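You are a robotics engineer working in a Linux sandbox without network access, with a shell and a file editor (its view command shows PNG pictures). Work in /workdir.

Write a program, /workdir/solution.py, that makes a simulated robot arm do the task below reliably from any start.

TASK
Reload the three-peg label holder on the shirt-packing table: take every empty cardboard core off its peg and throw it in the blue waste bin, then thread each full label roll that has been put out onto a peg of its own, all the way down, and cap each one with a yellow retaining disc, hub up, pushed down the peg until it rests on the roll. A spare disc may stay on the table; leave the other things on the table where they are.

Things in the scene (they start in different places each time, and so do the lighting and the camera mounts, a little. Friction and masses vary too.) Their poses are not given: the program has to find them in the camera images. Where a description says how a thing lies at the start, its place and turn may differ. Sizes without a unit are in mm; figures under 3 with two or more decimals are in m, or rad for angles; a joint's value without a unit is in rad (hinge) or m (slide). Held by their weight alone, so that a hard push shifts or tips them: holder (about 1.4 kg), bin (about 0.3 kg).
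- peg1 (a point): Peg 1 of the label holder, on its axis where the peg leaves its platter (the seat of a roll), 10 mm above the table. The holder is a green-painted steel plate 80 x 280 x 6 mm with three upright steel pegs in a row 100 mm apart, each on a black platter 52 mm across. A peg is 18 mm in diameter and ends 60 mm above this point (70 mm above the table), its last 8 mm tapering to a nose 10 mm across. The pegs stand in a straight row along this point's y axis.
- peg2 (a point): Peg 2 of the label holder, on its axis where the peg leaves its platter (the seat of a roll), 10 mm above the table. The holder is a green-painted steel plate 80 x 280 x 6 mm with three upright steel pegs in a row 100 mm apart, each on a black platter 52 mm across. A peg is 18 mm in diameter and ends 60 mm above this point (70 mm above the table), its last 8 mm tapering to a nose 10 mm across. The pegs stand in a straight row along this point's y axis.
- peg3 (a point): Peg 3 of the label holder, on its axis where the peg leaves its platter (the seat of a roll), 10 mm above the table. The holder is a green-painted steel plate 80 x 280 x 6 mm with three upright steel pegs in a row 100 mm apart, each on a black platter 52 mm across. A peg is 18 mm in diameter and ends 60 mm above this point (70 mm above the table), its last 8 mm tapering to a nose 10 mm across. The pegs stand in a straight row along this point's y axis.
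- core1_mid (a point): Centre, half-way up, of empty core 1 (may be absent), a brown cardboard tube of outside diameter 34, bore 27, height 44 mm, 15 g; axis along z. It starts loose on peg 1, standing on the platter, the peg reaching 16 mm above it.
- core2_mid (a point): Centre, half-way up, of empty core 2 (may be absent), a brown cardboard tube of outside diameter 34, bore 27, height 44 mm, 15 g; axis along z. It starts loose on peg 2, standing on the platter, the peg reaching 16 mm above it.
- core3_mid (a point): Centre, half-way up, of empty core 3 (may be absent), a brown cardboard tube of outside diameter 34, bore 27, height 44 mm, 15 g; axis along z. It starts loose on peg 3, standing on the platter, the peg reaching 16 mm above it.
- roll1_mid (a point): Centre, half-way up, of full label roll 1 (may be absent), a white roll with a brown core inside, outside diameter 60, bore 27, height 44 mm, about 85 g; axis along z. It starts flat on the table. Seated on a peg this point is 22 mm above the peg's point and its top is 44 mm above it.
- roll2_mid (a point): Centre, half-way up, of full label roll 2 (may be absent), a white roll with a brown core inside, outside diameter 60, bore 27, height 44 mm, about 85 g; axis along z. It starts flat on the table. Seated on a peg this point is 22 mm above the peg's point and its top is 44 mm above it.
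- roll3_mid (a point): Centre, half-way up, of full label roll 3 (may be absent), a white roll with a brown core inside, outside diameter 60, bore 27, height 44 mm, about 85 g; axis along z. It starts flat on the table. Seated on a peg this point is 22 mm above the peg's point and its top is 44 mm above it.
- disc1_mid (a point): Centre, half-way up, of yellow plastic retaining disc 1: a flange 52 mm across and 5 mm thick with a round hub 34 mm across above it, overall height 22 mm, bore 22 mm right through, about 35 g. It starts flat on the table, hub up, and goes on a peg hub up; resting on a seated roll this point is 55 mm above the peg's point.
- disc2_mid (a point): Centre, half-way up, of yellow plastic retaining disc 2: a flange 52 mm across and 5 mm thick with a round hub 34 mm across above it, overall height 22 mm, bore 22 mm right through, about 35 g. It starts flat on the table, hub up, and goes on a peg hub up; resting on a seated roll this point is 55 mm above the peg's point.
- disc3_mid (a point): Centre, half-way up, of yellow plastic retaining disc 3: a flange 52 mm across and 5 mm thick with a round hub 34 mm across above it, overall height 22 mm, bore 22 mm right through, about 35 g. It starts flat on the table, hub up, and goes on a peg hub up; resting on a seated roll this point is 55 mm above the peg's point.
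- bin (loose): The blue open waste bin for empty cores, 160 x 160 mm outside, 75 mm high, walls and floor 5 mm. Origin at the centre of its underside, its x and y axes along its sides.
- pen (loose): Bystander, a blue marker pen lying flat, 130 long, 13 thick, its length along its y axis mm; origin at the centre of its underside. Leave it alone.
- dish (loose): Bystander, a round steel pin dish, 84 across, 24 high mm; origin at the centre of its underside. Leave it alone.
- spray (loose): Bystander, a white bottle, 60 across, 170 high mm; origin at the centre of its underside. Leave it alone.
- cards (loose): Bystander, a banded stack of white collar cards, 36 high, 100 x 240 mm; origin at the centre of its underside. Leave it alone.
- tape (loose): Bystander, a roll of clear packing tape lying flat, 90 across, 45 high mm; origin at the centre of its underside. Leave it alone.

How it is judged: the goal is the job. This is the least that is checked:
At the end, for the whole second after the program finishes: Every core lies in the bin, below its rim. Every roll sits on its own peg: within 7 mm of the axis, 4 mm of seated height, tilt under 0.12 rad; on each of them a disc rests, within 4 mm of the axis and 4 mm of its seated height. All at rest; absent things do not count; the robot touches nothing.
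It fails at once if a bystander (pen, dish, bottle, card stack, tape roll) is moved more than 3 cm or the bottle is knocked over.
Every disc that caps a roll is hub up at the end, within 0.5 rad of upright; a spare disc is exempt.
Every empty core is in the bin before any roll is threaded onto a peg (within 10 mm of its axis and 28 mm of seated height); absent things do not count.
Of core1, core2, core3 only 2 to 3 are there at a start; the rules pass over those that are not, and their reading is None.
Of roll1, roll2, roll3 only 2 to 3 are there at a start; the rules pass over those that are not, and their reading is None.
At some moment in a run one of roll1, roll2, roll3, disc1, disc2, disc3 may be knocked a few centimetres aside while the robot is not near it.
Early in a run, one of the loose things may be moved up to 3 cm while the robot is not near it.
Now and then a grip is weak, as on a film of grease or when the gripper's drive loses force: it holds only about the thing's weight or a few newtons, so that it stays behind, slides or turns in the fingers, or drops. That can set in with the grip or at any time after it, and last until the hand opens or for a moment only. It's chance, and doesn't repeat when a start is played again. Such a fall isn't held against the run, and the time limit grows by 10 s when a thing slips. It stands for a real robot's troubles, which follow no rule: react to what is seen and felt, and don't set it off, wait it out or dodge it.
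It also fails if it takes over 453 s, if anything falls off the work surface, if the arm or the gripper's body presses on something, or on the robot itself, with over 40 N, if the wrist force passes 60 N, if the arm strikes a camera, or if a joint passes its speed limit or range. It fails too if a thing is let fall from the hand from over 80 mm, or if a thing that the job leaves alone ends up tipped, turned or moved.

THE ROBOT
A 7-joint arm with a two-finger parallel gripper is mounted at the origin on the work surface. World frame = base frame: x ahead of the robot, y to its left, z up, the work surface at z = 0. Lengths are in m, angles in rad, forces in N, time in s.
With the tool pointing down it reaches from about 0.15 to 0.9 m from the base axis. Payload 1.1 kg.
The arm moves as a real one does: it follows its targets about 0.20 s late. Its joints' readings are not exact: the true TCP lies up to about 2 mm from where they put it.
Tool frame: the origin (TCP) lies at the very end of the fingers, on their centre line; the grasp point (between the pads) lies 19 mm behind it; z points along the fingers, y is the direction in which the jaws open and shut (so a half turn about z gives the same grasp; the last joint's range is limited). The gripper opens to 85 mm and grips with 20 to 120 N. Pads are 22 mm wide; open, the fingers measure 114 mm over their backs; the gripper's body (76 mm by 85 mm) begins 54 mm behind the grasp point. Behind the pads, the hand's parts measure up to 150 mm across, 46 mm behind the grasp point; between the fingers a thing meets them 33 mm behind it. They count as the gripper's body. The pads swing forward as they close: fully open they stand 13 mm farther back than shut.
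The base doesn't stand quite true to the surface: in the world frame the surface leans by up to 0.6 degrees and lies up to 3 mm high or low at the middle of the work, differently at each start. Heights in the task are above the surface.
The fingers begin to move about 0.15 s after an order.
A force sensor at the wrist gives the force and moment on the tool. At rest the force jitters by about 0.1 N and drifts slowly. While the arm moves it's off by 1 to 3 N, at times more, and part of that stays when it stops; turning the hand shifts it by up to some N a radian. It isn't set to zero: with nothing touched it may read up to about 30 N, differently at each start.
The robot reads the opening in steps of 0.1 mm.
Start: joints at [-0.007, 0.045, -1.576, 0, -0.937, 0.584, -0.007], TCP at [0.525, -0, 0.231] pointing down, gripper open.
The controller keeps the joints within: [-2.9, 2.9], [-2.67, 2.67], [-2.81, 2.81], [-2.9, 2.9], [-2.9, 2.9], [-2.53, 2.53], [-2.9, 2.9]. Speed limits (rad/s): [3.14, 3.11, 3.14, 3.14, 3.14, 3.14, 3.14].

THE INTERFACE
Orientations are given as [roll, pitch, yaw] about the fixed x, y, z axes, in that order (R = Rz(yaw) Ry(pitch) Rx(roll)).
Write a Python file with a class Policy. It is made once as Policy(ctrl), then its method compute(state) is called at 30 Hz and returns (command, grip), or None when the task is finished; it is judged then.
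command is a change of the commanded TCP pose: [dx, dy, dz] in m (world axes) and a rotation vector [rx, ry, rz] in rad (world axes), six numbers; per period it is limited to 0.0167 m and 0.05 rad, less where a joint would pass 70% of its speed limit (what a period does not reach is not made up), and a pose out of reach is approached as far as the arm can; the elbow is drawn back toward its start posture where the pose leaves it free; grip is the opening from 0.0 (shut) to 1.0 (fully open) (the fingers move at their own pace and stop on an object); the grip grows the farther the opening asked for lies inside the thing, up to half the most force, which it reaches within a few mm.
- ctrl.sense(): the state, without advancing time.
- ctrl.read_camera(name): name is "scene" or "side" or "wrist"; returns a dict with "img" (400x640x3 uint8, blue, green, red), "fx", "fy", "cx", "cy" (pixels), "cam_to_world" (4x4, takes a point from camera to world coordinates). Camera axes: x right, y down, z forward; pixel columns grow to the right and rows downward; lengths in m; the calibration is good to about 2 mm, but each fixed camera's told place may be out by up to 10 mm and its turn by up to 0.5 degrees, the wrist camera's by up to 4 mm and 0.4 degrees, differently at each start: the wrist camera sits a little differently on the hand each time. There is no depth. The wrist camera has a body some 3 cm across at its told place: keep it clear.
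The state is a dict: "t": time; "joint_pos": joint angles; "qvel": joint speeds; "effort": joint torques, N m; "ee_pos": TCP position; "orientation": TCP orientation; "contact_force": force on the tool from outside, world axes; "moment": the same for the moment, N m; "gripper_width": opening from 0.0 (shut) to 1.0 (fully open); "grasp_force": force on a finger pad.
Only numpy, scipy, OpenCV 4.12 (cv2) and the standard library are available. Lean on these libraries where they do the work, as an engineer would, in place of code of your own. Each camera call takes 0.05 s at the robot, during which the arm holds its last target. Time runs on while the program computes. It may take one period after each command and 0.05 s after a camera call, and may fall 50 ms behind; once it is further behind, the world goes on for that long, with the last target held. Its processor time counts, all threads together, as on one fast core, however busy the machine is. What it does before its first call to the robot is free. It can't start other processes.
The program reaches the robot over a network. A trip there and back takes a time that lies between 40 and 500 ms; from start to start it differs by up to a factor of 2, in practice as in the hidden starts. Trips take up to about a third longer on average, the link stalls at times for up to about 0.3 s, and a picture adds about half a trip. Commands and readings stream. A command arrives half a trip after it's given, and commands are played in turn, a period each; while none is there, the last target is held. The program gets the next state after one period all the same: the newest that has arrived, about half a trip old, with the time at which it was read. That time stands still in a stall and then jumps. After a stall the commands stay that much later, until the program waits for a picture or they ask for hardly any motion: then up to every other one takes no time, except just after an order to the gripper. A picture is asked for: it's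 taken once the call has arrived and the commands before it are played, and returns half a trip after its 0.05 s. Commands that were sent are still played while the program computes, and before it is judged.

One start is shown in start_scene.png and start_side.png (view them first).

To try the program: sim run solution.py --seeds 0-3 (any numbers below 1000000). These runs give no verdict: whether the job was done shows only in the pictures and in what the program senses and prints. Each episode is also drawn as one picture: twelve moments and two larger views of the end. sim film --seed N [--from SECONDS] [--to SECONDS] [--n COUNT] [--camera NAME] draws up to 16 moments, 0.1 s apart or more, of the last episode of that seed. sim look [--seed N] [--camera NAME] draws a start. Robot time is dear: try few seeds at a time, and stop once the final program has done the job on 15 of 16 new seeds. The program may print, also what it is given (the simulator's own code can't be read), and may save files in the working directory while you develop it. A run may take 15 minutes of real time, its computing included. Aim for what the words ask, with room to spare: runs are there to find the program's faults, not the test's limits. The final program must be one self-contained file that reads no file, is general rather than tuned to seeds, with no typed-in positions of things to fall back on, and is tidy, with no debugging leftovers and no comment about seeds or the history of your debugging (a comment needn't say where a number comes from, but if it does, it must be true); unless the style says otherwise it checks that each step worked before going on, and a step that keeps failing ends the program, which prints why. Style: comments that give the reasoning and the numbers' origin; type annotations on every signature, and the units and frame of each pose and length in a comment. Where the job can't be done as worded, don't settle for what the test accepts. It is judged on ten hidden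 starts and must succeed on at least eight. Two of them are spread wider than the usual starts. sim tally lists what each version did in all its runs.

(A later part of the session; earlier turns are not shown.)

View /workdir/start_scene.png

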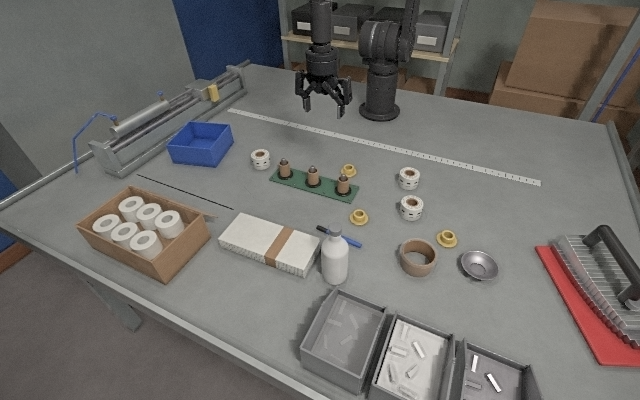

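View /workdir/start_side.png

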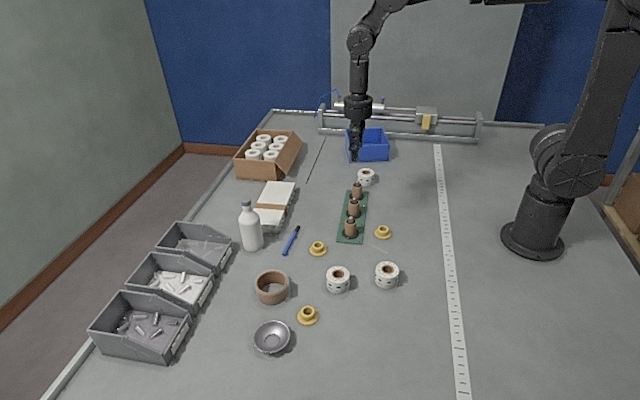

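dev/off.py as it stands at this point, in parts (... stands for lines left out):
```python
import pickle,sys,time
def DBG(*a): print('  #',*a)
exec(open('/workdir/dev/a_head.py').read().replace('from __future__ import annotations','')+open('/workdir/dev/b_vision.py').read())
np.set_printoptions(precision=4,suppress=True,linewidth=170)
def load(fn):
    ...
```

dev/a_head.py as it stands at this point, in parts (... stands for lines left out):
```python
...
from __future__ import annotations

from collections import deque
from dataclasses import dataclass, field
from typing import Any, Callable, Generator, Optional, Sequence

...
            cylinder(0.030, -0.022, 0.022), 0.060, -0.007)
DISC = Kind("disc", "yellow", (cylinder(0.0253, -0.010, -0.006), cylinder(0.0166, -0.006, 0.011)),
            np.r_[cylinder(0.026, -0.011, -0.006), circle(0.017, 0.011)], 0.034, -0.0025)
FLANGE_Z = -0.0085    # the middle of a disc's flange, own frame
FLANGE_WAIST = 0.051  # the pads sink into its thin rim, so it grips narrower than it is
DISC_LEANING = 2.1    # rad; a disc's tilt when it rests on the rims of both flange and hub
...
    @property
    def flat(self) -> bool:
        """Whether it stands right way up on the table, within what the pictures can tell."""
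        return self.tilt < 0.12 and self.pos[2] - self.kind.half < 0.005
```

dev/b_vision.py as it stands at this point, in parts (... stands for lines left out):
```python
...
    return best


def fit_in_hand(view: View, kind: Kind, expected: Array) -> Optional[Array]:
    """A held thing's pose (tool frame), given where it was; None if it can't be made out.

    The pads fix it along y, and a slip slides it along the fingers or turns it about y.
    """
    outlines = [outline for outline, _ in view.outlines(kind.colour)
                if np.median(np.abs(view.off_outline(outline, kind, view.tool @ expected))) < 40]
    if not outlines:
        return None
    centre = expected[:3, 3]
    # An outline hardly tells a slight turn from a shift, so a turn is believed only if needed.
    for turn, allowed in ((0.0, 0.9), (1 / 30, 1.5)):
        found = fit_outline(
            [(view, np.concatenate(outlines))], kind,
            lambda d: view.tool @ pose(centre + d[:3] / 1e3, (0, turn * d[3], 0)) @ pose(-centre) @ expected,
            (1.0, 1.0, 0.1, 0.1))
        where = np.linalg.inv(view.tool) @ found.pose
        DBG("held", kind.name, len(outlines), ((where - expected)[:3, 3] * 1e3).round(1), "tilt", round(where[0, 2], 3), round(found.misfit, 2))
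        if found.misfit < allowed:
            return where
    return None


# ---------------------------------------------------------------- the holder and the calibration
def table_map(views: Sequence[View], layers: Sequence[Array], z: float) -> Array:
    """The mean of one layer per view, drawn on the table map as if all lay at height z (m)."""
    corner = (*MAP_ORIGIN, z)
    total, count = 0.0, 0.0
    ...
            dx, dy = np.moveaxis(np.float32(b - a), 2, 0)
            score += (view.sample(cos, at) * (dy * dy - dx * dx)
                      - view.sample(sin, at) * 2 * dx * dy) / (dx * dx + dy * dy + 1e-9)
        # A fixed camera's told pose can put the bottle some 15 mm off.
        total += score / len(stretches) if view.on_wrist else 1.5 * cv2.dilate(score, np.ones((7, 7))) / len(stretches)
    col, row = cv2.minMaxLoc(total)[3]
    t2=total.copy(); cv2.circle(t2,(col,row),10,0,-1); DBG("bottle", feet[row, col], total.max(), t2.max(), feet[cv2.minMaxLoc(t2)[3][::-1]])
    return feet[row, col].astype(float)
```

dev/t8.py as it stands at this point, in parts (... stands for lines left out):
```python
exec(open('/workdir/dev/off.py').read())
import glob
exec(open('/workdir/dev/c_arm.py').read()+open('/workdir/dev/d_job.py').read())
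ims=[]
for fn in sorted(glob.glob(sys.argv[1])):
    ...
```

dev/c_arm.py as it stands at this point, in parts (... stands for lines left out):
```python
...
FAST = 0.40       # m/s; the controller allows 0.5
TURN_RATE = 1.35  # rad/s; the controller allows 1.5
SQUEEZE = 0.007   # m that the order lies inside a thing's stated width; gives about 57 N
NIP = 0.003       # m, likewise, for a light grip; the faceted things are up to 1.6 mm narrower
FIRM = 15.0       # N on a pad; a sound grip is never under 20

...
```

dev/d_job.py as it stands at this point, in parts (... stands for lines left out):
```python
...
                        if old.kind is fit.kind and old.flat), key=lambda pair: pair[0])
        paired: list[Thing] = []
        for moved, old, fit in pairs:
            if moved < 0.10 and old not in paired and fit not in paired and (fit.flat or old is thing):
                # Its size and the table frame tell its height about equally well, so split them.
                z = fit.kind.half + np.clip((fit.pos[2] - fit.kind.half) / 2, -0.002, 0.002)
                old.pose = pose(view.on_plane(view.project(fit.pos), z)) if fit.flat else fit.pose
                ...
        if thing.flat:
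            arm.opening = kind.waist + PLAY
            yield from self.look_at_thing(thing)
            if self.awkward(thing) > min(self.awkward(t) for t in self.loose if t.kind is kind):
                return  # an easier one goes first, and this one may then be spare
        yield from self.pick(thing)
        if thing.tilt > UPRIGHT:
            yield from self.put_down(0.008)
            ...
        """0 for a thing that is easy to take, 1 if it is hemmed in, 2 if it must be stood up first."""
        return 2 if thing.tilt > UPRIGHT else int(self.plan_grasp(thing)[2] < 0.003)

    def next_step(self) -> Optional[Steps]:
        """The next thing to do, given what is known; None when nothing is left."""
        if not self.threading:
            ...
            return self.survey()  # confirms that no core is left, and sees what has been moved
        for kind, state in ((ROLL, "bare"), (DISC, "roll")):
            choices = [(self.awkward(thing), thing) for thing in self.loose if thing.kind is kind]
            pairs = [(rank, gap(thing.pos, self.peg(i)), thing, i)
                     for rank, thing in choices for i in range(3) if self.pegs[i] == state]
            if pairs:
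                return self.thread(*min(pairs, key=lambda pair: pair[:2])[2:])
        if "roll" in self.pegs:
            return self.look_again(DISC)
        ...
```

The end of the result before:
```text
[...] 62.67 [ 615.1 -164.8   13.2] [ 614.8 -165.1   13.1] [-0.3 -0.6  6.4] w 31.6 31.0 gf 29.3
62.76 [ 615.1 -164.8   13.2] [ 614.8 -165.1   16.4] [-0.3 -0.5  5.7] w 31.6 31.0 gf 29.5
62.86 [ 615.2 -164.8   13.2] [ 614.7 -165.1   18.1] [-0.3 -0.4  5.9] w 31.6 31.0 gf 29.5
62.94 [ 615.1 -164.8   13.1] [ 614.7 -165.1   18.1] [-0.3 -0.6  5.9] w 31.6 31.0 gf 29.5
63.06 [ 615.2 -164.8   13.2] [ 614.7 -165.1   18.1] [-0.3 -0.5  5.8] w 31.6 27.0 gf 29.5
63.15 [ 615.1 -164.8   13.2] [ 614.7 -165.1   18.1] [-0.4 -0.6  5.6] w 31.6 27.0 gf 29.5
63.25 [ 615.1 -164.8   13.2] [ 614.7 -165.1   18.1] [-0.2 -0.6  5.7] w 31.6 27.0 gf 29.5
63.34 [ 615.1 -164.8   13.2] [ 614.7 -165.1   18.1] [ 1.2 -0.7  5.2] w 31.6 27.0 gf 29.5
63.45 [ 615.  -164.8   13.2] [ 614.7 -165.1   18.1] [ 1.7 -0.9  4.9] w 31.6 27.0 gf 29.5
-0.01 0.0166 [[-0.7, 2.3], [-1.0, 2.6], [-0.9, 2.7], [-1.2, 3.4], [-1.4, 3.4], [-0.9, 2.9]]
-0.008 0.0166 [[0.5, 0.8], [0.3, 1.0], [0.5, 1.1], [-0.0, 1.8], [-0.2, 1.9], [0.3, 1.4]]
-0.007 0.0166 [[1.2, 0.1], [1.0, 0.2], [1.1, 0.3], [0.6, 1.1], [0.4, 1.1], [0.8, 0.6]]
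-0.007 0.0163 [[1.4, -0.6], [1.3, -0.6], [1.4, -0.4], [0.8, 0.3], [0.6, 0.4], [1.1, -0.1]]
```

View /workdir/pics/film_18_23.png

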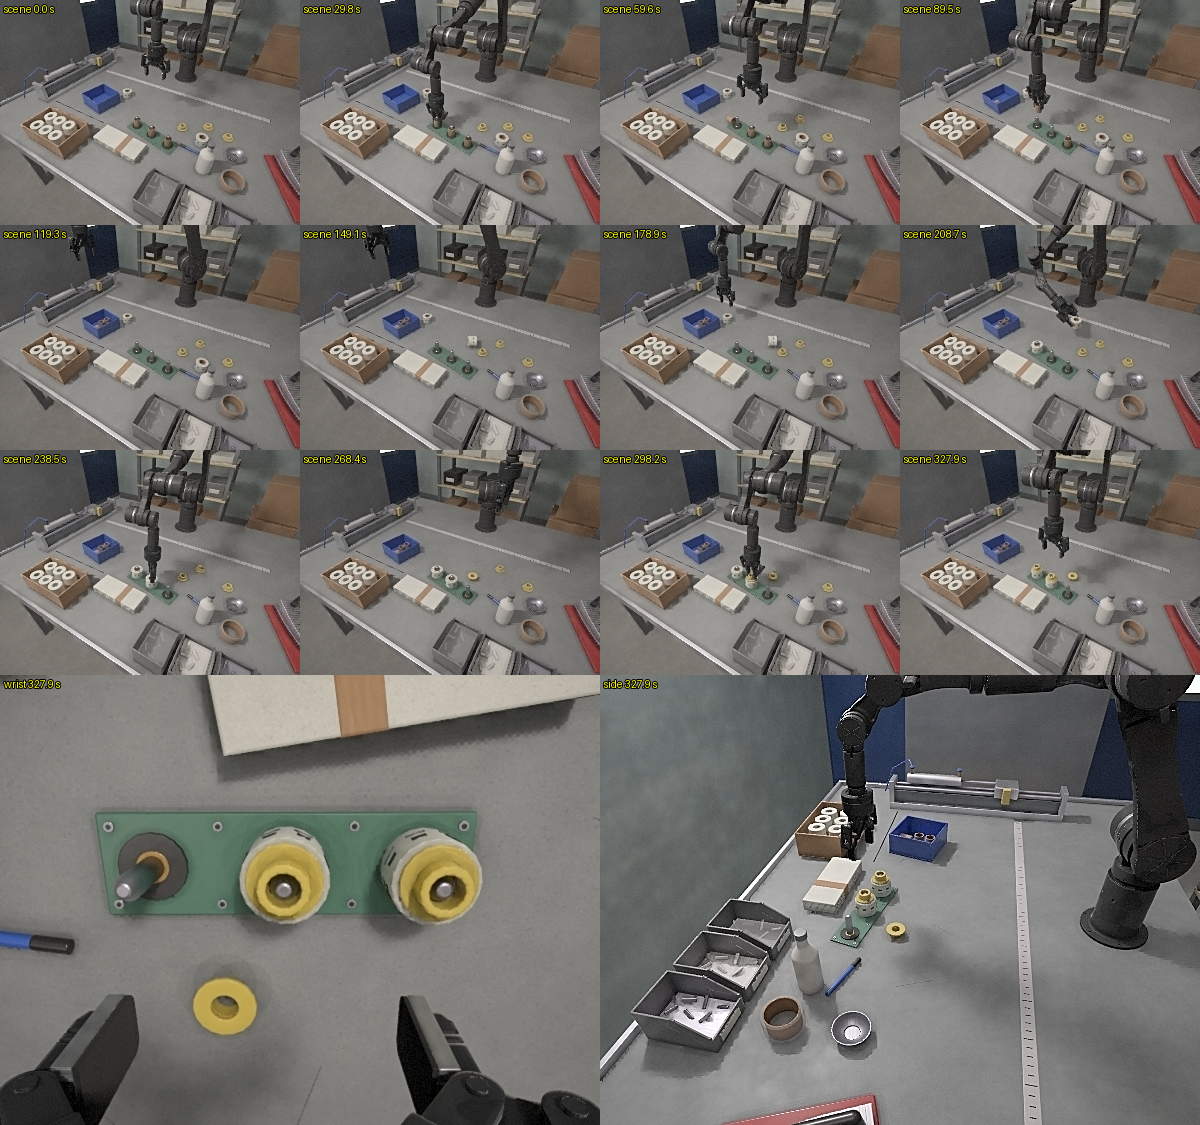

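```bash
cd /workdir; python3 - <<'E'
def rep(s,a,b):
    assert s.count(a)==1,(s.count(a),a); return s.replace(a,b)
s=open('dev/a_head.py').read()
s=rep(s,"from dataclasses import dataclass, field","from dataclasses import dataclass, field, replace")
s=rep(s,"FLANGE_Z = ","# Held, a disc is in the hand's shadow, and the lower part of its flange is too dark to show.\nHELD_DISC = replace(DISC, parts=(circle(0.0253, -0.0078), DISC.parts[1]))\nFLANGE_Z = ")
s=rep(s,"self.pos[2] - self.kind.half < 0.005","-0.008 < self.pos[2] - self.kind.half < 0.005")
open('dev/a_head.py','w').write(s)
s=open('dev/b_vision.py').read()
a=s.index("def fit_in_hand"); b=s.index('# ---------------------------------------------------------------- the holder and')
s=s[:a]+'''def fit_in_hand(view: View, kind: Kind, expected: Array) -> Optional[Array]:
    """A held thing's pose (tool frame), given where it was; None if it can't be made out.

    The pads fix it along y, and a slip slides it along the fingers or turns it about y.
    """
    kind = HELD_DISC if kind is DISC else kind
    outlines = [outline for outline, _ in view.outlines(kind.colour)
                if np.median(np.abs(view.off_outline(outline, kind, view.tool @ expected))) < 40]
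    if not outlines:
        return None
    centre, attitude = expected[:3, 3], pose(-expected[:3, 3]) @ expected
    # An outline hardly tells a slight turn from a shift, so a turn is believed only if needed.
    for turn, allowed in ((0.0, 0.9), (1 / 30, 1.5)):
        found = fit_outline(
            [(view, np.concatenate(outlines))], kind,
            lambda d: view.tool @ pose(centre + d[:3] / 1e3, (0, turn * d[3], 0)) @ attitude,
            (1.0, 1.0, 0.1, 0.1))
        where = np.linalg.inv(view.tool) @ found.pose
        DBG("held", kind.name, len(outlines), ((where - expected)[:3, 3] * 1e3).round(1), "tilt", round(where[0, 2], 3), round(found.misfit, 2))
        between_pads = (np.abs(where[:3, 3] - centre) < (0.012, 0.005, 0.025)).all()
        if found.misfit < allowed and between_pads:
            return where
    return None


'''+s[b:]
s=rep(s,'''        total += score / len(stretches) if view.on_wrist else 1.5 * cv2.dilate(score, np.ones((7, 7))) / len(stretches)
''','''        if not view.on_wrist:
            score = 1.5 * cv2.dilate(score, np.ones((7, 7)))
        total += score
''').replace("# A fixed camera's told pose can put the bottle some 15 mm off.","# A fixed camera sees it whole and so counts for more, but may place it 15 mm off.")
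open('dev/b_vision.py','w').write(s)
s=open('dev/c_arm.py').read()
s=rep(s,"NIP = 0.003       # m, likewise, for a light grip; the faceted things are up to 1.6 mm narrower","NIP = 0.0022      # m, likewise, for a light grip; across their facets things are 1.8 mm narrower")
open('dev/c_arm.py','w').write(s)
s=open('dev/d_job.py').read()
s=rep(s,'''            if moved < 0.10 and old not in paired and fit not in paired and (fit.flat or old is thing):
''','''            usable = old is thing or (fit.flat and fit.misfit < 1.0)
            if usable and moved < 0.10 and old not in paired and fit not in paired:
''')
s=rep(s,'''            pairs = [(rank, gap(thing.pos, self.peg(i)), thing, i)''','''            pairs = [(self.crowded(i, thing), rank, gap(thing.pos, self.peg(i)), thing, i)''')
s=rep(s,"key=lambda pair: pair[:2])[2:])","key=lambda pair: pair[:3])[3:])")
s=rep(s,'''    def next_step(''','''    def crowded(self, index: int, thing: Thing) -> bool:
        """Whether something other than this thing has fallen where a roll goes on that peg."""
        return any(hull_distance(self.peg(index)[None, :2], apply(t.pose, t.kind.solid)[:, :2])[0] < 0.036
                   for t in self.loose if t is not thing)

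    def next_step(''')
s=rep(s,'''            if self.awkward(thing) > min(self.awkward(t) for t in self.loose if t.kind is kind):
                return  # an easier one goes first, and this one may then be spare
''','''            if not thing.flat:
                return  # choose again: another may be easier, and this one may then be spare
''')
open('dev/d_job.py','w').write(s)
E
cat > dev/final.py <<'E'
import re
s=''.join(open(f'/workdir/dev/{n}.py').read() for n in('a_head','b_vision','c_arm','d_job'))
s=''.join(l for l in s.splitlines(True) if 'DBG(' not in l and 'PIC(' not in l)
open('/workdir/solution.py','w').write(s); compile(s,'s','exec')
print(len(s.splitlines()),[(i+1,len(l)) for i,l in enumerate(s.splitlines()) if len(l)>105])
E
python3 dev/final.py; sed -n 1,640p solution.py
```

```bash
cd /workdir; sleep 2; sed -n '560,960p' solution.py
```

```bash
cd /workdir; sleep 2; sed -n '960,$p' solution.py
```

```text
"""Reload the three-peg label holder: cores to the bin, rolls onto the pegs, discs on top.

Frames
    world   the robot's base frame, in which it reports and takes orders.
    table   the world frame, tilted and raised so that the work surface is z = 0. It is
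            measured at each start, and all planning is done in it.
    tool    origin at the TCP, z along the fingers, y along the jaws' travel, camera at +x.
    own     a thing's frame: origin half-way up its axis, z along the axis (toward a disc's hub).
Lengths are in m, angles in rad, forces in N, times in s, picture places in px (column, row).
A pose is a 4x4 matrix that takes points from the frame it describes to the frame it is given in.
Sizes of things and of the hand come from the task sheet unless their comment says otherwise.
"""
from __future__ import annotations

from collections import deque
from dataclasses import dataclass, field, replace
from typing import Any, Callable, Generator, Optional, Sequence

import cv2
import numpy as np
from scipy.optimize import least_squares
from scipy.spatial.transform import Rotation

cv2.setNumThreads(1)  # all threads' time is charged, so more of them gain nothing

Array = np.ndarray
Steps = Generator[tuple[Array, float], None, Any]  # yields one (command, grip) per period

# ---------------------------------------------------------------- the things (m)
PLATE_HALF = (0.040, 0.140)  # half sizes, holder frame (y along the row of pegs)
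PLATE_TOP = 0.006            # heights above the table
SEAT = 0.010
PEG_TOP = 0.070
PEG_Y = (-0.100, 0.0, 0.100)
# The plate's eight screw heads (holder frame), triangulated from wrist pictures. They are the
# landmarks because they look the same in any light; the highlight on a peg's tip wanders by 1 mm.
SCREWS = np.array([(x, y, 0.0078) for x in (-0.030, 0.030) for y in (-0.130, -0.050, 0.050, 0.130)])
BIN_HALF, BIN_TOP, BIN_WALL = 0.080, 0.075, 0.005
UP = np.array([0.0, 0.0, 1.0])
FLIP = np.diag([1.0, -1.0, -1.0, 1.0])  # half a turn about x


def circle(radius: float, z: float, count: int = 32) -> Array:
    """Points (m) of a circle about the z axis at height z."""
    a = np.linspace(0, 2 * np.pi, count, endpoint=False)
    return np.c_[radius * np.cos(a), radius * np.sin(a), np.full(count, z)]


def cylinder(radius: float, low: float, high: float) -> Array:
    """Points (m) whose convex hull is a cylinder about the z axis."""
    return np.r_[circle(radius, low), circle(radius, high)]


def box(xs: Sequence[float], ys: Sequence[float], zs: Sequence[float]) -> Array:
    """All points (m) with one coordinate from each list: a box's corners, or a grid."""
    return np.array([(x, y, z) for x in xs for y in ys for z in zs])


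@dataclass(frozen=True, eq=False)
class Kind:
    """One sort of thing that is found by its colour. Lengths in m, own frame."""
    name: str
    colour: str
    parts: tuple[Array, ...]  # convex pieces that show that colour
    solid: Array              # points whose convex hull is the whole thing
    waist: float = 0.0        # diameter where the jaws hold it
    grip_z: float = 0.0       # where the TCP goes on its axis

    @property
    def half(self) -> float:
        """Half its height (m)."""
        return float(self.solid[:, 2].max())

    @property
    def size(self) -> float:
        """Diameter (m) of its coloured part."""
        return 2 * float(self.parts[0][:, 0].max())


# A white roll stands out poorly from a grey table, so it is found by the end of its brown core.
# Coloured radii are as the faceted outlines measure in wrist pictures, within 1 mm of the sheet.
# All are held above their centre of mass, so that they hang upright even in a weak grip; the disc
# by its hub, with the fingertips 5 mm above the flange.
CORE = Kind("core", "brown", (cylinder(0.0167, -0.022, 0.022),),
            cylinder(0.017, -0.022, 0.022), 0.034, -0.002)
ROLL = Kind("roll", "brown", (circle(0.0168, 0.022),),
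            cylinder(0.030, -0.022, 0.022), 0.060, -0.007)
DISC = Kind("disc", "yellow", (cylinder(0.0253, -0.010, -0.006), cylinder(0.0166, -0.006, 0.011)),
            np.r_[cylinder(0.026, -0.011, -0.006), circle(0.017, 0.011)], 0.034, -0.0025)
# Held, a disc is in the hand's shadow, and the lower part of its flange is too dark to show.
HELD_DISC = replace(DISC, parts=(circle(0.0253, -0.0078), DISC.parts[1]))
FLANGE_Z = -0.0085    # the middle of a disc's flange, own frame
FLANGE_WAIST = 0.051  # the pads sink into its thin rim, so it grips narrower than it is
DISC_LEANING = 2.1    # rad; a disc's tilt when it rests on the rims of both flange and hub
BIN_BOX = box((-BIN_HALF, BIN_HALF), (-BIN_HALF, BIN_HALF), (0.0, BIN_TOP))  # from its underside
BIN = Kind("bin", "blue", (BIN_BOX,), BIN_BOX)
PLATE = box((-PLATE_HALF[0], PLATE_HALF[0]), (-PLATE_HALF[1], PLATE_HALF[1]), (0.0, SEAT))
ROLL_TOP = SEAT + 2 * ROLL.half
# Outer bounds of a peg with what is on it, from its foot; a core or roll has 4.5 mm of play.
PEG_SOLIDS = {"bare": cylinder(0.013, 0.0, PEG_TOP), "core": cylinder(0.022, 0.0, PEG_TOP),
              "roll": cylinder(0.034, 0.0, PEG_TOP), "capped": cylinder(0.034, 0.0, 0.076)}

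# ---------------------------------------------------------------- the hand (m)
FULL_OPENING = 0.085


def pad_setback(opening: float) -> float:
    """How far (m) the fingertips stand behind the TCP at an opening (m).

    They swing on an arc, near enough a parabola through 0 when shut and 13 mm when open.
    """
    return 0.013 * (opening / FULL_OPENING) ** 2


def finger(opening: float, side: int) -> list[Array]:
    """Convex pieces (m, tool frame) that enclose one finger; side is +1 or -1 along y."""
    face, tip = opening / 2, -pad_setback(opening)
    pad = box((-0.011, 0.011), (face, face + 0.0145), (tip, tip - 0.038))
    knuckle = np.r_[box((-0.014, 0.014), (face + 0.004, face + 0.0145), (tip - 0.024,)),
                    box((-0.020, 0.020), (face + 0.002, face + 0.033), (tip - 0.044,)),
                    box((-0.020, 0.020), (0.010 + face / 2, 0.075), (-0.075,))]
    return [pad * (1, side, 1), knuckle * (1, side, 1)]


def hand_points(opening: float) -> Array:
    """Points (m, tool frame) strewn over the hand, its camera and the wrist, to check clearance."""
    body = box((-0.038, 0.038), (-0.043, 0.043), (-0.073,))
    camera = box((0.038, 0.104), (-0.008, 0.032), (-0.122,))  # its told place, 20 mm all round
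    points = [circle(0.050, -back, 12) for back in np.arange(0.13, 0.42, 0.03)]  # the wrist
    for piece in finger(opening, 1) + finger(opening, -1) + [body, camera]:
        i, j = np.triu_indices(len(piece), 1)
        points += [piece] + [piece[i] + t * (piece[j] - piece[i]) for t in (1 / 3, 2 / 3)]
    return np.concatenate(points)


# ---------------------------------------------------------------- geometry
def pose(position: Sequence[float], rotvec: Sequence[float] = (0.0, 0.0, 0.0)) -> Array:
    """The pose with this origin (m) and rotation vector (rad)."""
    matrix = np.eye(4)
    matrix[:3, :3] = cv2.Rodrigues(np.array(rotvec, float))[0]
    matrix[:3, 3] = position
    return matrix


def flat_pose(x: float, y: float, yaw: float) -> Array:
    """The pose (table frame) of something that stands on the table at x, y (m), turned by yaw."""
    return pose((x, y, 0.0), (0.0, 0.0, yaw))


def tool_pose(position: Sequence[float], yaw: float, pitch: float = 0.0) -> Array:
    """A tool pose (table frame): TCP at position (m), fingers down, camera toward heading yaw.

    pitch (rad) leans the hand about the jaws' axis; positive lowers the camera's side.
    """
    return pose(position, (0.0, 0.0, yaw)) @ pose((0, 0, 0), (0.0, pitch, 0.0)) @ FLIP


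def raised(matrix: Array, z: float) -> Array:
    """The same pose (table frame) with its origin moved to height z (m)."""
    return pose((0.0, 0.0, z - matrix[2, 3])) @ matrix


def apply(matrix: Array, points: Array) -> Array:
    """Points (m) taken through a pose."""
    return np.asarray(points) @ matrix[:3, :3].T + matrix[:3, 3]


def yaw_of(matrix: Array) -> float:
    """Heading (rad) of a pose's x axis about the vertical."""
    return float(np.arctan2(matrix[1, 0], matrix[0, 0]))


def pitch_of(tool: Array) -> float:
    """The pitch (rad) of a tool pose (table frame), as tool_pose counts it."""
    return float(-np.arcsin(tool[2, 0]))


def bearing(tool: Array) -> float:
    """Direction (rad) from the robot's base to a pose (table or world frame)."""
    return float(np.arctan2(tool[1, 3], tool[0, 3]))


def wrist_angle(tool: Array) -> float:
    """About what the last joint reads (rad) at a tool pose (table or world frame)."""
    return float((bearing(tool) - yaw_of(tool) + np.pi) % (2 * np.pi) - np.pi)


def reachable(tool: Array) -> bool:
    """Whether the arm is well inside its range at a tool pose (table frame).

    The last joint ends at 2.9 rad. Leaning the hand turns that joint further, and carries the
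    wrist, about 0.33 m behind the TCP, toward the base, out of reach or off to the table's side.
    """
    if abs(pitch_of(tool)) < 0.1:
        return abs(wrist_angle(tool)) <= 2.6
    x, y, _ = apply(tool, (0.0, 0.0, -0.33))
    turn = wrist_angle(flat_pose(x, y, yaw_of(tool)))
    return abs(turn) <= 2.1 and 0.33 < np.hypot(x, y) < 0.80 and abs(y) < 0.6


def gap(a: Array, b: Array) -> float:
    """Distance (m) along the table between two points."""
    return float(np.hypot(a[0] - b[0], a[1] - b[1]))


def hull_distance(points: Array, corners: Array) -> Array:
    """Signed distance of 2-D points from the convex hull of corners, negative inside.

    Beyond a sharp corner it comes out a little short, which errs on the safe side.
    """
    hull = corners[cv2.convexHull(corners.astype(np.float32), returnPoints=False)[:, 0]]
    edge = np.roll(hull, -1, axis=0) - hull
    normal = edge[:, ::-1] * (1, -1) / (np.linalg.norm(edge, axis=1, keepdims=True) + 1e-12)
    return (points @ normal.T - (hull * normal).sum(1)).max(1)


@dataclass(eq=False)
class Thing:
    """A core, roll or disc where it was last seen."""
    kind: Kind
    pose: Array          # own frame in the table frame
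    misfit: float = 0.0  # px, mean distance of its seen outline from the model's

    @property
    def pos(self) -> Array:
        """Its centre (m, table frame)."""
        return self.pose[:3, 3]

    @property
    def tilt(self) -> float:
        """Angle (rad) of its axis from straight up."""
        return float(np.arccos(np.clip(self.pose[2, 2], -1, 1)))

    @property
    def flat(self) -> bool:
        """Whether it stands right way up on the table, within what the pictures can tell."""
        return self.tilt < 0.12 and -0.008 < self.pos[2] - self.kind.half < 0.005


# ---------------------------------------------------------------- pictures
# Per colour: hue range (degrees), least saturation, and the blue-green-red weights of a channel
# that steps at its edge. Read from white-balanced wrist pictures under varied lighting.
# Brown and yellow come within 5 degrees, so their border (None) is measured at each start.
COLOURS = {
    "brown": (10, None, 0.20, (-1.0, 0.0, 1.0)),
    "yellow": (None, 68, 0.28, (-1.0, 0.5, 0.5)),
    "green": (115, 170, 0.13, (-0.2, 1.0, -0.8)),
    "blue": (205, 245, 0.25, (1.0, -0.5, -0.5)),
}
MAP_STEP = 0.002                 # m per cell of the table maps
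MAP_ORIGIN = (0.10, -0.70)       # m, table frame; the maps span the arm's reach ahead of it
MAP_SIZE = (430, 700)            # cells along x and y


@dataclass
class Rig:
    """What has been learnt of the cameras and the table at this start."""
    told_mount: Array                                          # told camera pose, tool frame
    mount_error: Array = field(default_factory=lambda: np.eye(4))  # true camera in the told one
    table: Array = field(default_factory=lambda: np.eye(4))        # table frame in the world
    hue_border: float = 38.0                                       # degrees; brown | yellow


class View:
    """One picture, with its colour masks and its geometry in the table frame."""

    def __init__(self, shot: dict, rig: Rig, opening: Optional[float]) -> None:
        """opening is the jaws' (m) for a wrist picture, None for one from a fixed camera."""
        self.rig, self.told = rig, np.array(shot["cam_to_world"])
        self.on_wrist = opening is not None
        self.focal = np.array([shot["fx"], shot["fy"]])
        self.centre = np.array([shot["cx"], shot["cy"]])
        self.update()
        image = shot["img"].astype(np.float32) / 255
        # The table is grey, so the nearly grey pixels give the colour of the light.
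        sample = image[:280:4, ::4].reshape(-1, 3)
        greys = sample[np.ptp(sample, axis=1) < 0.16 * sample.max(1)]
        light = np.median(greys, axis=0) if len(greys) > 100 else np.ones(3, np.float32)
        self.image = image * (light.mean() / light)
        self.grey = cv2.cvtColor(self.image, cv2.COLOR_BGR2GRAY)
        self.smooth = cv2.GaussianBlur(self.image, (0, 0), 0.8)
        self.hsv = cv2.cvtColor(self.smooth, cv2.COLOR_BGR2HSV)
        self.clear = np.zeros(self.grey.shape, np.uint8)  # 1 where nothing hides the scene
        self.clear[3:-3, 3:-3] = 1
        if self.on_wrist:
            for piece in finger(opening, 1) + finger(opening, -1):
                self.hide(apply(self.tool, piece))

    def update(self) -> None:
        """Work out the camera's and the tool's pose (table frame) from the rig as now known."""
        told = np.linalg.inv(self.rig.table) @ self.told
        self.camera = told @ self.rig.mount_error if self.on_wrist else told
        self.tool = told @ np.linalg.inv(self.rig.told_mount)

    def project(self, points: Array, camera: Optional[Array] = None) -> Array:
        """Pixels of points (m, table frame), seen by this view's camera or one posed as given."""
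        camera = self.camera if camera is None else camera
        local = (points - camera[:3, 3]) @ camera[:3, :3]
        return local[..., :2] / np.maximum(local[..., 2:], 0.01) * self.focal + self.centre

    def on_plane(self, pixel: Array, z: float) -> Array:
        """The point (m, table frame) at height z that a pixel shows."""
        ray = self.camera[:3, :3] @ np.r_[(pixel - self.centre) / self.focal, 1.0]
        return self.camera[:3, 3] + ray * (z - self.camera[2, 3]) / ray[2]

    def hide(self, points: Array) -> None:
        """Ignore the part of the picture behind a convex body (m, table frame), plus 4 px."""
        hull = cv2.convexHull(self.project(points).astype(np.int32))
        cv2.fillConvexPoly(self.clear, hull, 0)
        cv2.polylines(self.clear, [hull], True, 0, 8)

    def sample(self, layer: Array, pixels: Array) -> Array:
        """A picture-sized layer's values at pixels; zero outside the picture."""
< truncated lines 314-354 >
...:1 + len(keep) // 150]
            if len(keep) < 20:
                continue
            points, out = points[keep], out[keep]
            reach = np.arange(-3.0, 3.1, 0.5)
            fall = -np.diff(self.sample(channel, points[:, None] + out[:, None] * reach[:, None]))
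            weight = np.maximum(fall - 0.5 * fall.max(1, keepdims=True), 0) + 1e-9
            shift = weight @ (reach[1:] - 0.25) / weight.sum(1)
            found.append((points + out * shift[:, None], float(clear.mean())))
        return found

    def off_outline(self, outline: Array, kind: Kind, where: Array) -> Array:
        """Signed distance (px) of outline points from a thing posed at where (table frame)."""
        if kind is ROLL and (self.camera[:3, 3] - where[:3, 3]) @ where[:3, 2] < 0:
            where = where @ FLIP  # the end that shows is the one facing the camera
        return np.min([hull_distance(outline, self.project(apply(where, part)))
                       for part in kind.parts], axis=0)

    def measure(self, outline: Array, z: float) -> tuple[Array, float]:
        """Middle (m, table frame) and greatest width (m) of an outline, if it is at height z."""
        middle, radius = cv2.minEnclosingCircle(outline.astype(np.float32))
        point = self.on_plane(np.array(middle), z)
        depth = (point - self.camera[:3, 3]) @ self.camera[:3, 2]
        return point, float(2 * radius * depth / self.focal[0])

    def patches(self, kind: Kind, z: float, in_view: float) -> list[tuple[Array, Array]]:
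        """Outline and middle (m, table frame) of each patch that could be a kind at height z (m).

        in_view is the least share of the outline that must be clear of the hand and the frame.
        """
        found = []
        for outline, share in self.outlines(kind.colour):
            middle, width = self.measure(outline, z)
            if share >= in_view and 0.75 < width / kind.size < 2.0:
                found.append((outline, middle))
        return found


def hue_border(views: Sequence[View]) -> float:
    """The hue (degrees) that parts brown from yellow, given views that show the discs.

    Cores have been seen at 26 to 36 degrees and discs at 41 to 55, each spread by about 3.
    """
    hues = np.concatenate([view.hsv[cv2.inRange(view.hsv, (38, 0.4, 0.3), (68, 1.0, 2.0)) > 0, 0]
                           for view in views])
    return float(np.clip(np.median(hues) - 4.0, 35.0, 41.0)) if len(hues) else 38.0


def fit_outline(sights: Sequence[tuple[View, Array]], kind: Kind,
                place: Callable[[Array], Array], pull: Sequence[float]) -> Thing:
    """Fit a kind of thing to its outline in one or more views.

    place turns the unknowns, in units of about a millimetre and zero at the first guess, into a
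    pose (table frame). pull (px per unit) draws each toward zero where the outline leaves it open.
    """
    def misses(x: Array) -> Array:
        where = place(x)
        return np.concatenate([view.off_outline(outline, kind, where) for view, outline in sights]
                              + [x * pull])

    result = least_squares(misses, np.zeros(len(pull)), loss="soft_l1", f_scale=0.7, x_scale=5.0,
                           xtol=1e-3, ftol=1e-3, max_nfev=25)
    return Thing(kind, place(result.x), float(np.abs(result.fun[:-len(pull)]).mean()))


def find_upright(view: View, kind: Kind, base: float, close: bool) -> list[Thing]:
    """Each likely patch, fitted as an upright thing that stands at height base (m, table frame).

    In a close view a thing's apparent size tells its height too, so the height is left free, and
    things half hidden by the hand are still worth fitting.
    """
    found = []
    seen_z = base + kind.half + float(np.concatenate(kind.parts)[:, 2].mean())
    for outline, middle in view.patches(kind, seen_z, 0.5 if close else 0.9):
        guess = np.r_[middle[:2], base + kind.half]
        found.append(fit_outline([(view, outline)], kind,
                                 lambda d: pose(guess + d * (1, 1, close) / 1e3), (0.02, 0.02, 0.1)))
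    return found


def is_white(view: View, roll: Thing) -> bool:
    """Whether a supposed roll's top is brighter than the table; a lit one reads 1.2 to 1.5 times."""
    face = view.sample(view.grey, view.project(roll.pos + circle(0.024, ROLL.half)))
    return bool(np.median(face) > 1.1 * np.median(view.grey[:280]))


def fit_any_way_up(sights: Sequence[tuple[View, Array]], kind: Kind, guess: Array) -> Thing:
    """Fit position and axis to outlines from several views; guess is near it (m, table frame)."""
    turns = [(0.0, 0.0)] + [(yaw, np.pi / 2) for yaw in np.arange(4) * np.pi / 4]
    if kind is DISC:  # it can also lie hub down, or lean on the rims of flange and hub
        turns = [(0.0, 0.0), (0.0, np.pi)] + [(yaw, DISC_LEANING) for yaw in np.arange(6) * np.pi / 3]
    fits = []
    for yaw, tilt in turns:
        start = pose(guess, yaw * UP) @ pose((0, 0, 0), (0.0, tilt, 0.0))
        fits.append(fit_outline(sights, kind, lambda d: start @ pose(d[:3] / 1e3, (*d[3:] / 30, 0.0)),
                                [0.02] * 5))
    best = min(fits, key=lambda thing: thing.misfit)
    if kind is not DISC and best.tilt > np.pi / 2:  # a core's or a roll's ends are alike
        best.pose = best.pose @ FLIP
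    return best


def fit_in_hand(view: View, kind: Kind, expected: Array) -> Optional[Array]:
    """A held thing's pose (tool frame), given where it was; None if it can't be made out.

    The pads fix it along y, and a slip slides it along the fingers or turns it about y.
    """
    kind = HELD_DISC if kind is DISC else kind
    outlines = [outline for outline, _ in view.outlines(kind.colour)
                if np.median(np.abs(view.off_outline(outline, kind, view.tool @ expected))) < 40]
    if not outlines:
        return None
    centre, attitude = expected[:3, 3], pose(-expected[:3, 3]) @ expected
    # An outline hardly tells a slight turn from a shift, so a turn is believed only if needed.
    for turn, allowed in ((0.0, 0.9), (1 / 30, 1.5)):
        found = fit_outline(
            [(view, np.concatenate(outlines))], kind,
            lambda d: view.tool @ pose(centre + d[:3] / 1e3, (0, turn * d[3], 0)) @ attitude,
            (1.0, 1.0, 0.1, 0.1))
        where = np.linalg.inv(view.tool) @ found.pose
        between_pads = (np.abs(where[:3, 3] - centre) < (0.012, 0.005, 0.025)).all()
        if found.misfit < allowed and between_pads:
            return where
    return None


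# ---------------------------------------------------------------- the holder and the calibration
def table_map(views: Sequence[View], layers: Sequence[Array], z: float) -> Array:
    """The mean of one layer per view, drawn on the table map as if all lay at height z (m)."""
    corner = (*MAP_ORIGIN, z)
    total, count = 0.0, 0.0
    for view, layer in zip(views, layers):
        clear = view.clear.astype(np.float32)
        total = total + view.from_above(layer * clear, corner, MAP_STEP, MAP_SIZE)
        count = count + view.from_above(clear, corner, MAP_STEP, MAP_SIZE)
    return total / np.maximum(count, 1.0)


def find_rectangle(views: Sequence[View], colour: str, z: float,
                   size: tuple[float, float], agree: float) -> Optional[Array]:
    """Pose (table frame) of the patch of a colour at height z (m) most like a rectangle of this
    size (m, short side along x, long side along y); None if none is within a factor of two.

    agree is the share of the views that must show the colour at a place.
    """
    patch = (table_map(views, [view.mask(colour) for view in views], z) > agree).astype(np.uint8)
    patch = cv2.morphologyEx(patch, cv2.MORPH_CLOSE, np.ones((3, 3), np.uint8))
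    best, least = None, np.log(2.0)
    for contour in cv2.findContours(patch, cv2.RETR_EXTERNAL, cv2.CHAIN_APPROX_SIMPLE)[0]:
        middle, sides, degrees = cv2.minAreaRect(contour)
        unlike = np.linalg.norm(np.log((np.sort(sides) + 1) * MAP_STEP / size))
        if unlike < least:
            yaw = np.radians(degrees + (90 if sides[0] > sides[1] else 0))
            x, y = np.array(middle) * MAP_STEP + MAP_ORIGIN
            best, least = flat_pose(x, y, (yaw + np.pi / 2) % np.pi - np.pi / 2), unlike
    return best


def find_screws(view: View, holder: Array, reach: float) -> list[tuple[int, Array]]:
    """The holder's screws within reach (m) of where its pose (table frame) puts them.

    Returns (index into SCREWS, pixel) for each. A head shows as a bright ring, whose radii were
    read from wrist pictures.
    """
    step, half = 0.0004, 18  # m a cell; the pattern's half size in cells
    radius = np.hypot(*np.mgrid[-half:half + 1, -half:half + 1]) * step
    pattern = cv2.GaussianBlur(np.float32((radius > 0.0018) & (radius < 0.0042)), (0, 0), 1.3)
    play = int(reach / step)
    found = []
    for index, point in enumerate(apply(holder, SCREWS)):
        corner = point - np.array([1, 1, 0]) * (half + play) * step
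        patch = view.from_above(view.grey, corner, step, (2 * (half + play) + 1,) * 2)
        score = cv2.matchTemplate(patch, pattern, cv2.TM_CCOEFF_NORMED)
        _, best, _, (col, row) = cv2.minMaxLoc(score)
        if best < 0.6 or not (0 < col < 2 * play and 0 < row < 2 * play):
            continue
        # A parabola through the peak and its neighbours places it between the cells.
        fine = [(a - c) / (2 * (a - 2 * b + c) - 1e-9)
                for a, b, c in (score[row, col - 1:col + 2], score[row - 1:row + 2, col])]
        point = point + np.array([col + fine[0] - play, row + fine[1] - play, 0]) * step
        if view.sees(point + circle(0.005, 0.0, 4)):
            found.append((index, view.project(point)))
    return found


def calibrate(views: Sequence[View], holder: Array) -> Optional[Array]:
    """Fit the camera's mount, the table frame and the holder to the screws in all views.

    holder is a rough pose (table frame). Updates the rig and returns the holder's exact pose, or
    None, leaving the rig as it was, if the sightings do not agree.
    """
    rig = views[0].rig
    before = rig.mount_error, rig.table
    # Expected errors, from the task sheet: mount (m, rad), table height (m) and lean (rad),
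    # then loose bounds on the holder's x, y (m) and yaw (rad).
    spread = np.array([0.003] * 3 + [0.005] * 3 + [0.003, 0.007, 0.007] + [0.05, 0.05, 0.2])
    middle, yaw = holder[:3, 3], yaw_of(holder)

    def unpack(x: Array) -> tuple[Array, Array, Array]:
        x = x * spread
        table = pose(middle + x[6] * UP, (x[7], x[8], 0.0)) @ pose(-middle)
        return pose(x[:3], x[3:6]), table, flat_pose(middle[0] + x[9], middle[1] + x[10], yaw + x[11])

    def misses(x: Array, seen: list[tuple[View, int, Array]]) -> Array:
        mount, table, where = unpack(x)
        marks = apply(table @ where, SCREWS)  # world frame, like the told camera poses
        return np.concatenate([view.project(marks[i], view.told @ mount) - pixel
                               for view, i, pixel in seen] + [0.2 * x])

    x, good = np.zeros(len(spread)), np.zeros(0, bool)
    for reach in (0.016, 0.004):  # first as far as the told mount can be out, then narrowly
        seen = [(view, *mark) for view in views for mark in find_screws(view, holder, reach)]
        if len(seen) < 12:
            break
        for loss, scale in (("soft_l1", 1.0), ("cauchy", 0.4)):
            result = least_squares(misses, x, args=(seen,), loss=loss, f_scale=scale, max_nfev=30)
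            x = result.x
        good = np.linalg.norm(result.fun[:-len(x)].reshape(-1, 2), axis=1) < 1.0
        rig.mount_error, rig.table, holder = unpack(x)
        for view in views:
            view.update()
    if good.sum() >= 12 and good.mean() > 0.75:
        return holder
    rig.mount_error, rig.table = before
    return None


def refit_holder(view: View, holder: Array, reach: float) -> Optional[Array]:
    """The holder's pose (table frame) from one close view, if within reach (m) of the pose given.

    Screws more than 1.2 px off are dropped in turn. It takes three to show a real move; two can
    only confirm the pose to 2 mm. With fewer the answer is None.
    """
    def place(x: Array) -> Array:
        return holder @ flat_pose(x[0] / 1e3, x[1] / 1e3, x[2] / 100)

    seen = find_screws(view, holder, reach)
    while len(seen) >= 2:
        marks, pixels = SCREWS[[i for i, _ in seen]], np.array([pixel for _, pixel in seen])
        result = least_squares(lambda x: (view.project(apply(place(x), marks)) - pixels).ravel(),
                               np.zeros(3), loss="soft_l1", f_scale=0.5)
        misses = np.linalg.norm(result.fun.reshape(-1, 2), axis=1)
        if misses.max() < 1.2 and (len(seen) > 2 or np.abs(result.x).max() < 2.0):
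            return place(result.x)
        del seen[int(misses.argmax())]
    return None


def fit_bin(views: Sequence[View], guess: Array) -> Optional[Array]:
    """The bin's pose (table frame) from its blue outline, starting at a guess; None if unseen."""
    sights = [(view, outline) for view in views
              for outline, middle in view.patches(BIN, BIN_TOP / 2, 0.1)
              if gap(middle, guess[:3, 3]) < 0.11]
    if not sights:
        return None
    found = fit_outline(sights, BIN, lambda d: guess @ flat_pose(d[0] / 1e3, d[1] / 1e3, d[2] / 100),
                        [0.02] * 3)
    return found.pose if found.misfit < 5.0 else None


# ---------------------------------------------------------------- bystanders
@dataclass
class Obstacle:
    """An upright prism to keep the hand away from."""
    corners: Array  # m, table frame; the convex hull of their x, y is its footprint
    top: float      # m above the table


def edge_directions(image: Array) -> tuple[Array, Array]:
    """Cosine and sine of twice each edge's direction, fading to zero where there is no edge.

    The strength is capped so that a faint full outline beats a few glaring lines.
    """
    gx, gy = (cv2.Sobel(image, cv2.CV_32F, *order) for order in ((1, 0), (0, 1)))
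    xx, yy, xy = (cv2.transform(a * b, np.ones((1, 3))) for a, b in ((gx, gx), (gy, gy), (gx, gy)))
    return (xx - yy) / (xx + yy + 0.03), 2 * xy / (xx + yy + 0.03)


def ring_scores(views: Sequence[View], radius: float, z: float) -> Array:
    """For each table map cell, how well (up to 1) edges form a level ring there at height z (m)."""
    cos, sin, count = 0.0, 0.0, 0.0
    for view in views:
        flat, clear = (view.from_above(layer, (*MAP_ORIGIN, z), MAP_STEP, MAP_SIZE)
                       for layer in (view.smooth, view.clear))
        clear = cv2.erode(clear, None).astype(np.float32)
        c, s = edge_directions(flat)
        cos, sin, count = cos + c * clear, sin + s * clear, count + clear
Traceback (most recent call last):
  File "/workdir/dev/final.py", line 4, in <module>
    open('/workdir/solution.py','w').write(s); compile(s,'s','exec')
                                               ~~~~~~~^^^^^^^^^^^^^^
  File "s", line 1210
    if gap(seated, foot) < play and abs(high) < 0.008 and thing.misfit < 1.2:
    ^^
IndentationError: expected an indented block after 'if' statement on line 1209
```

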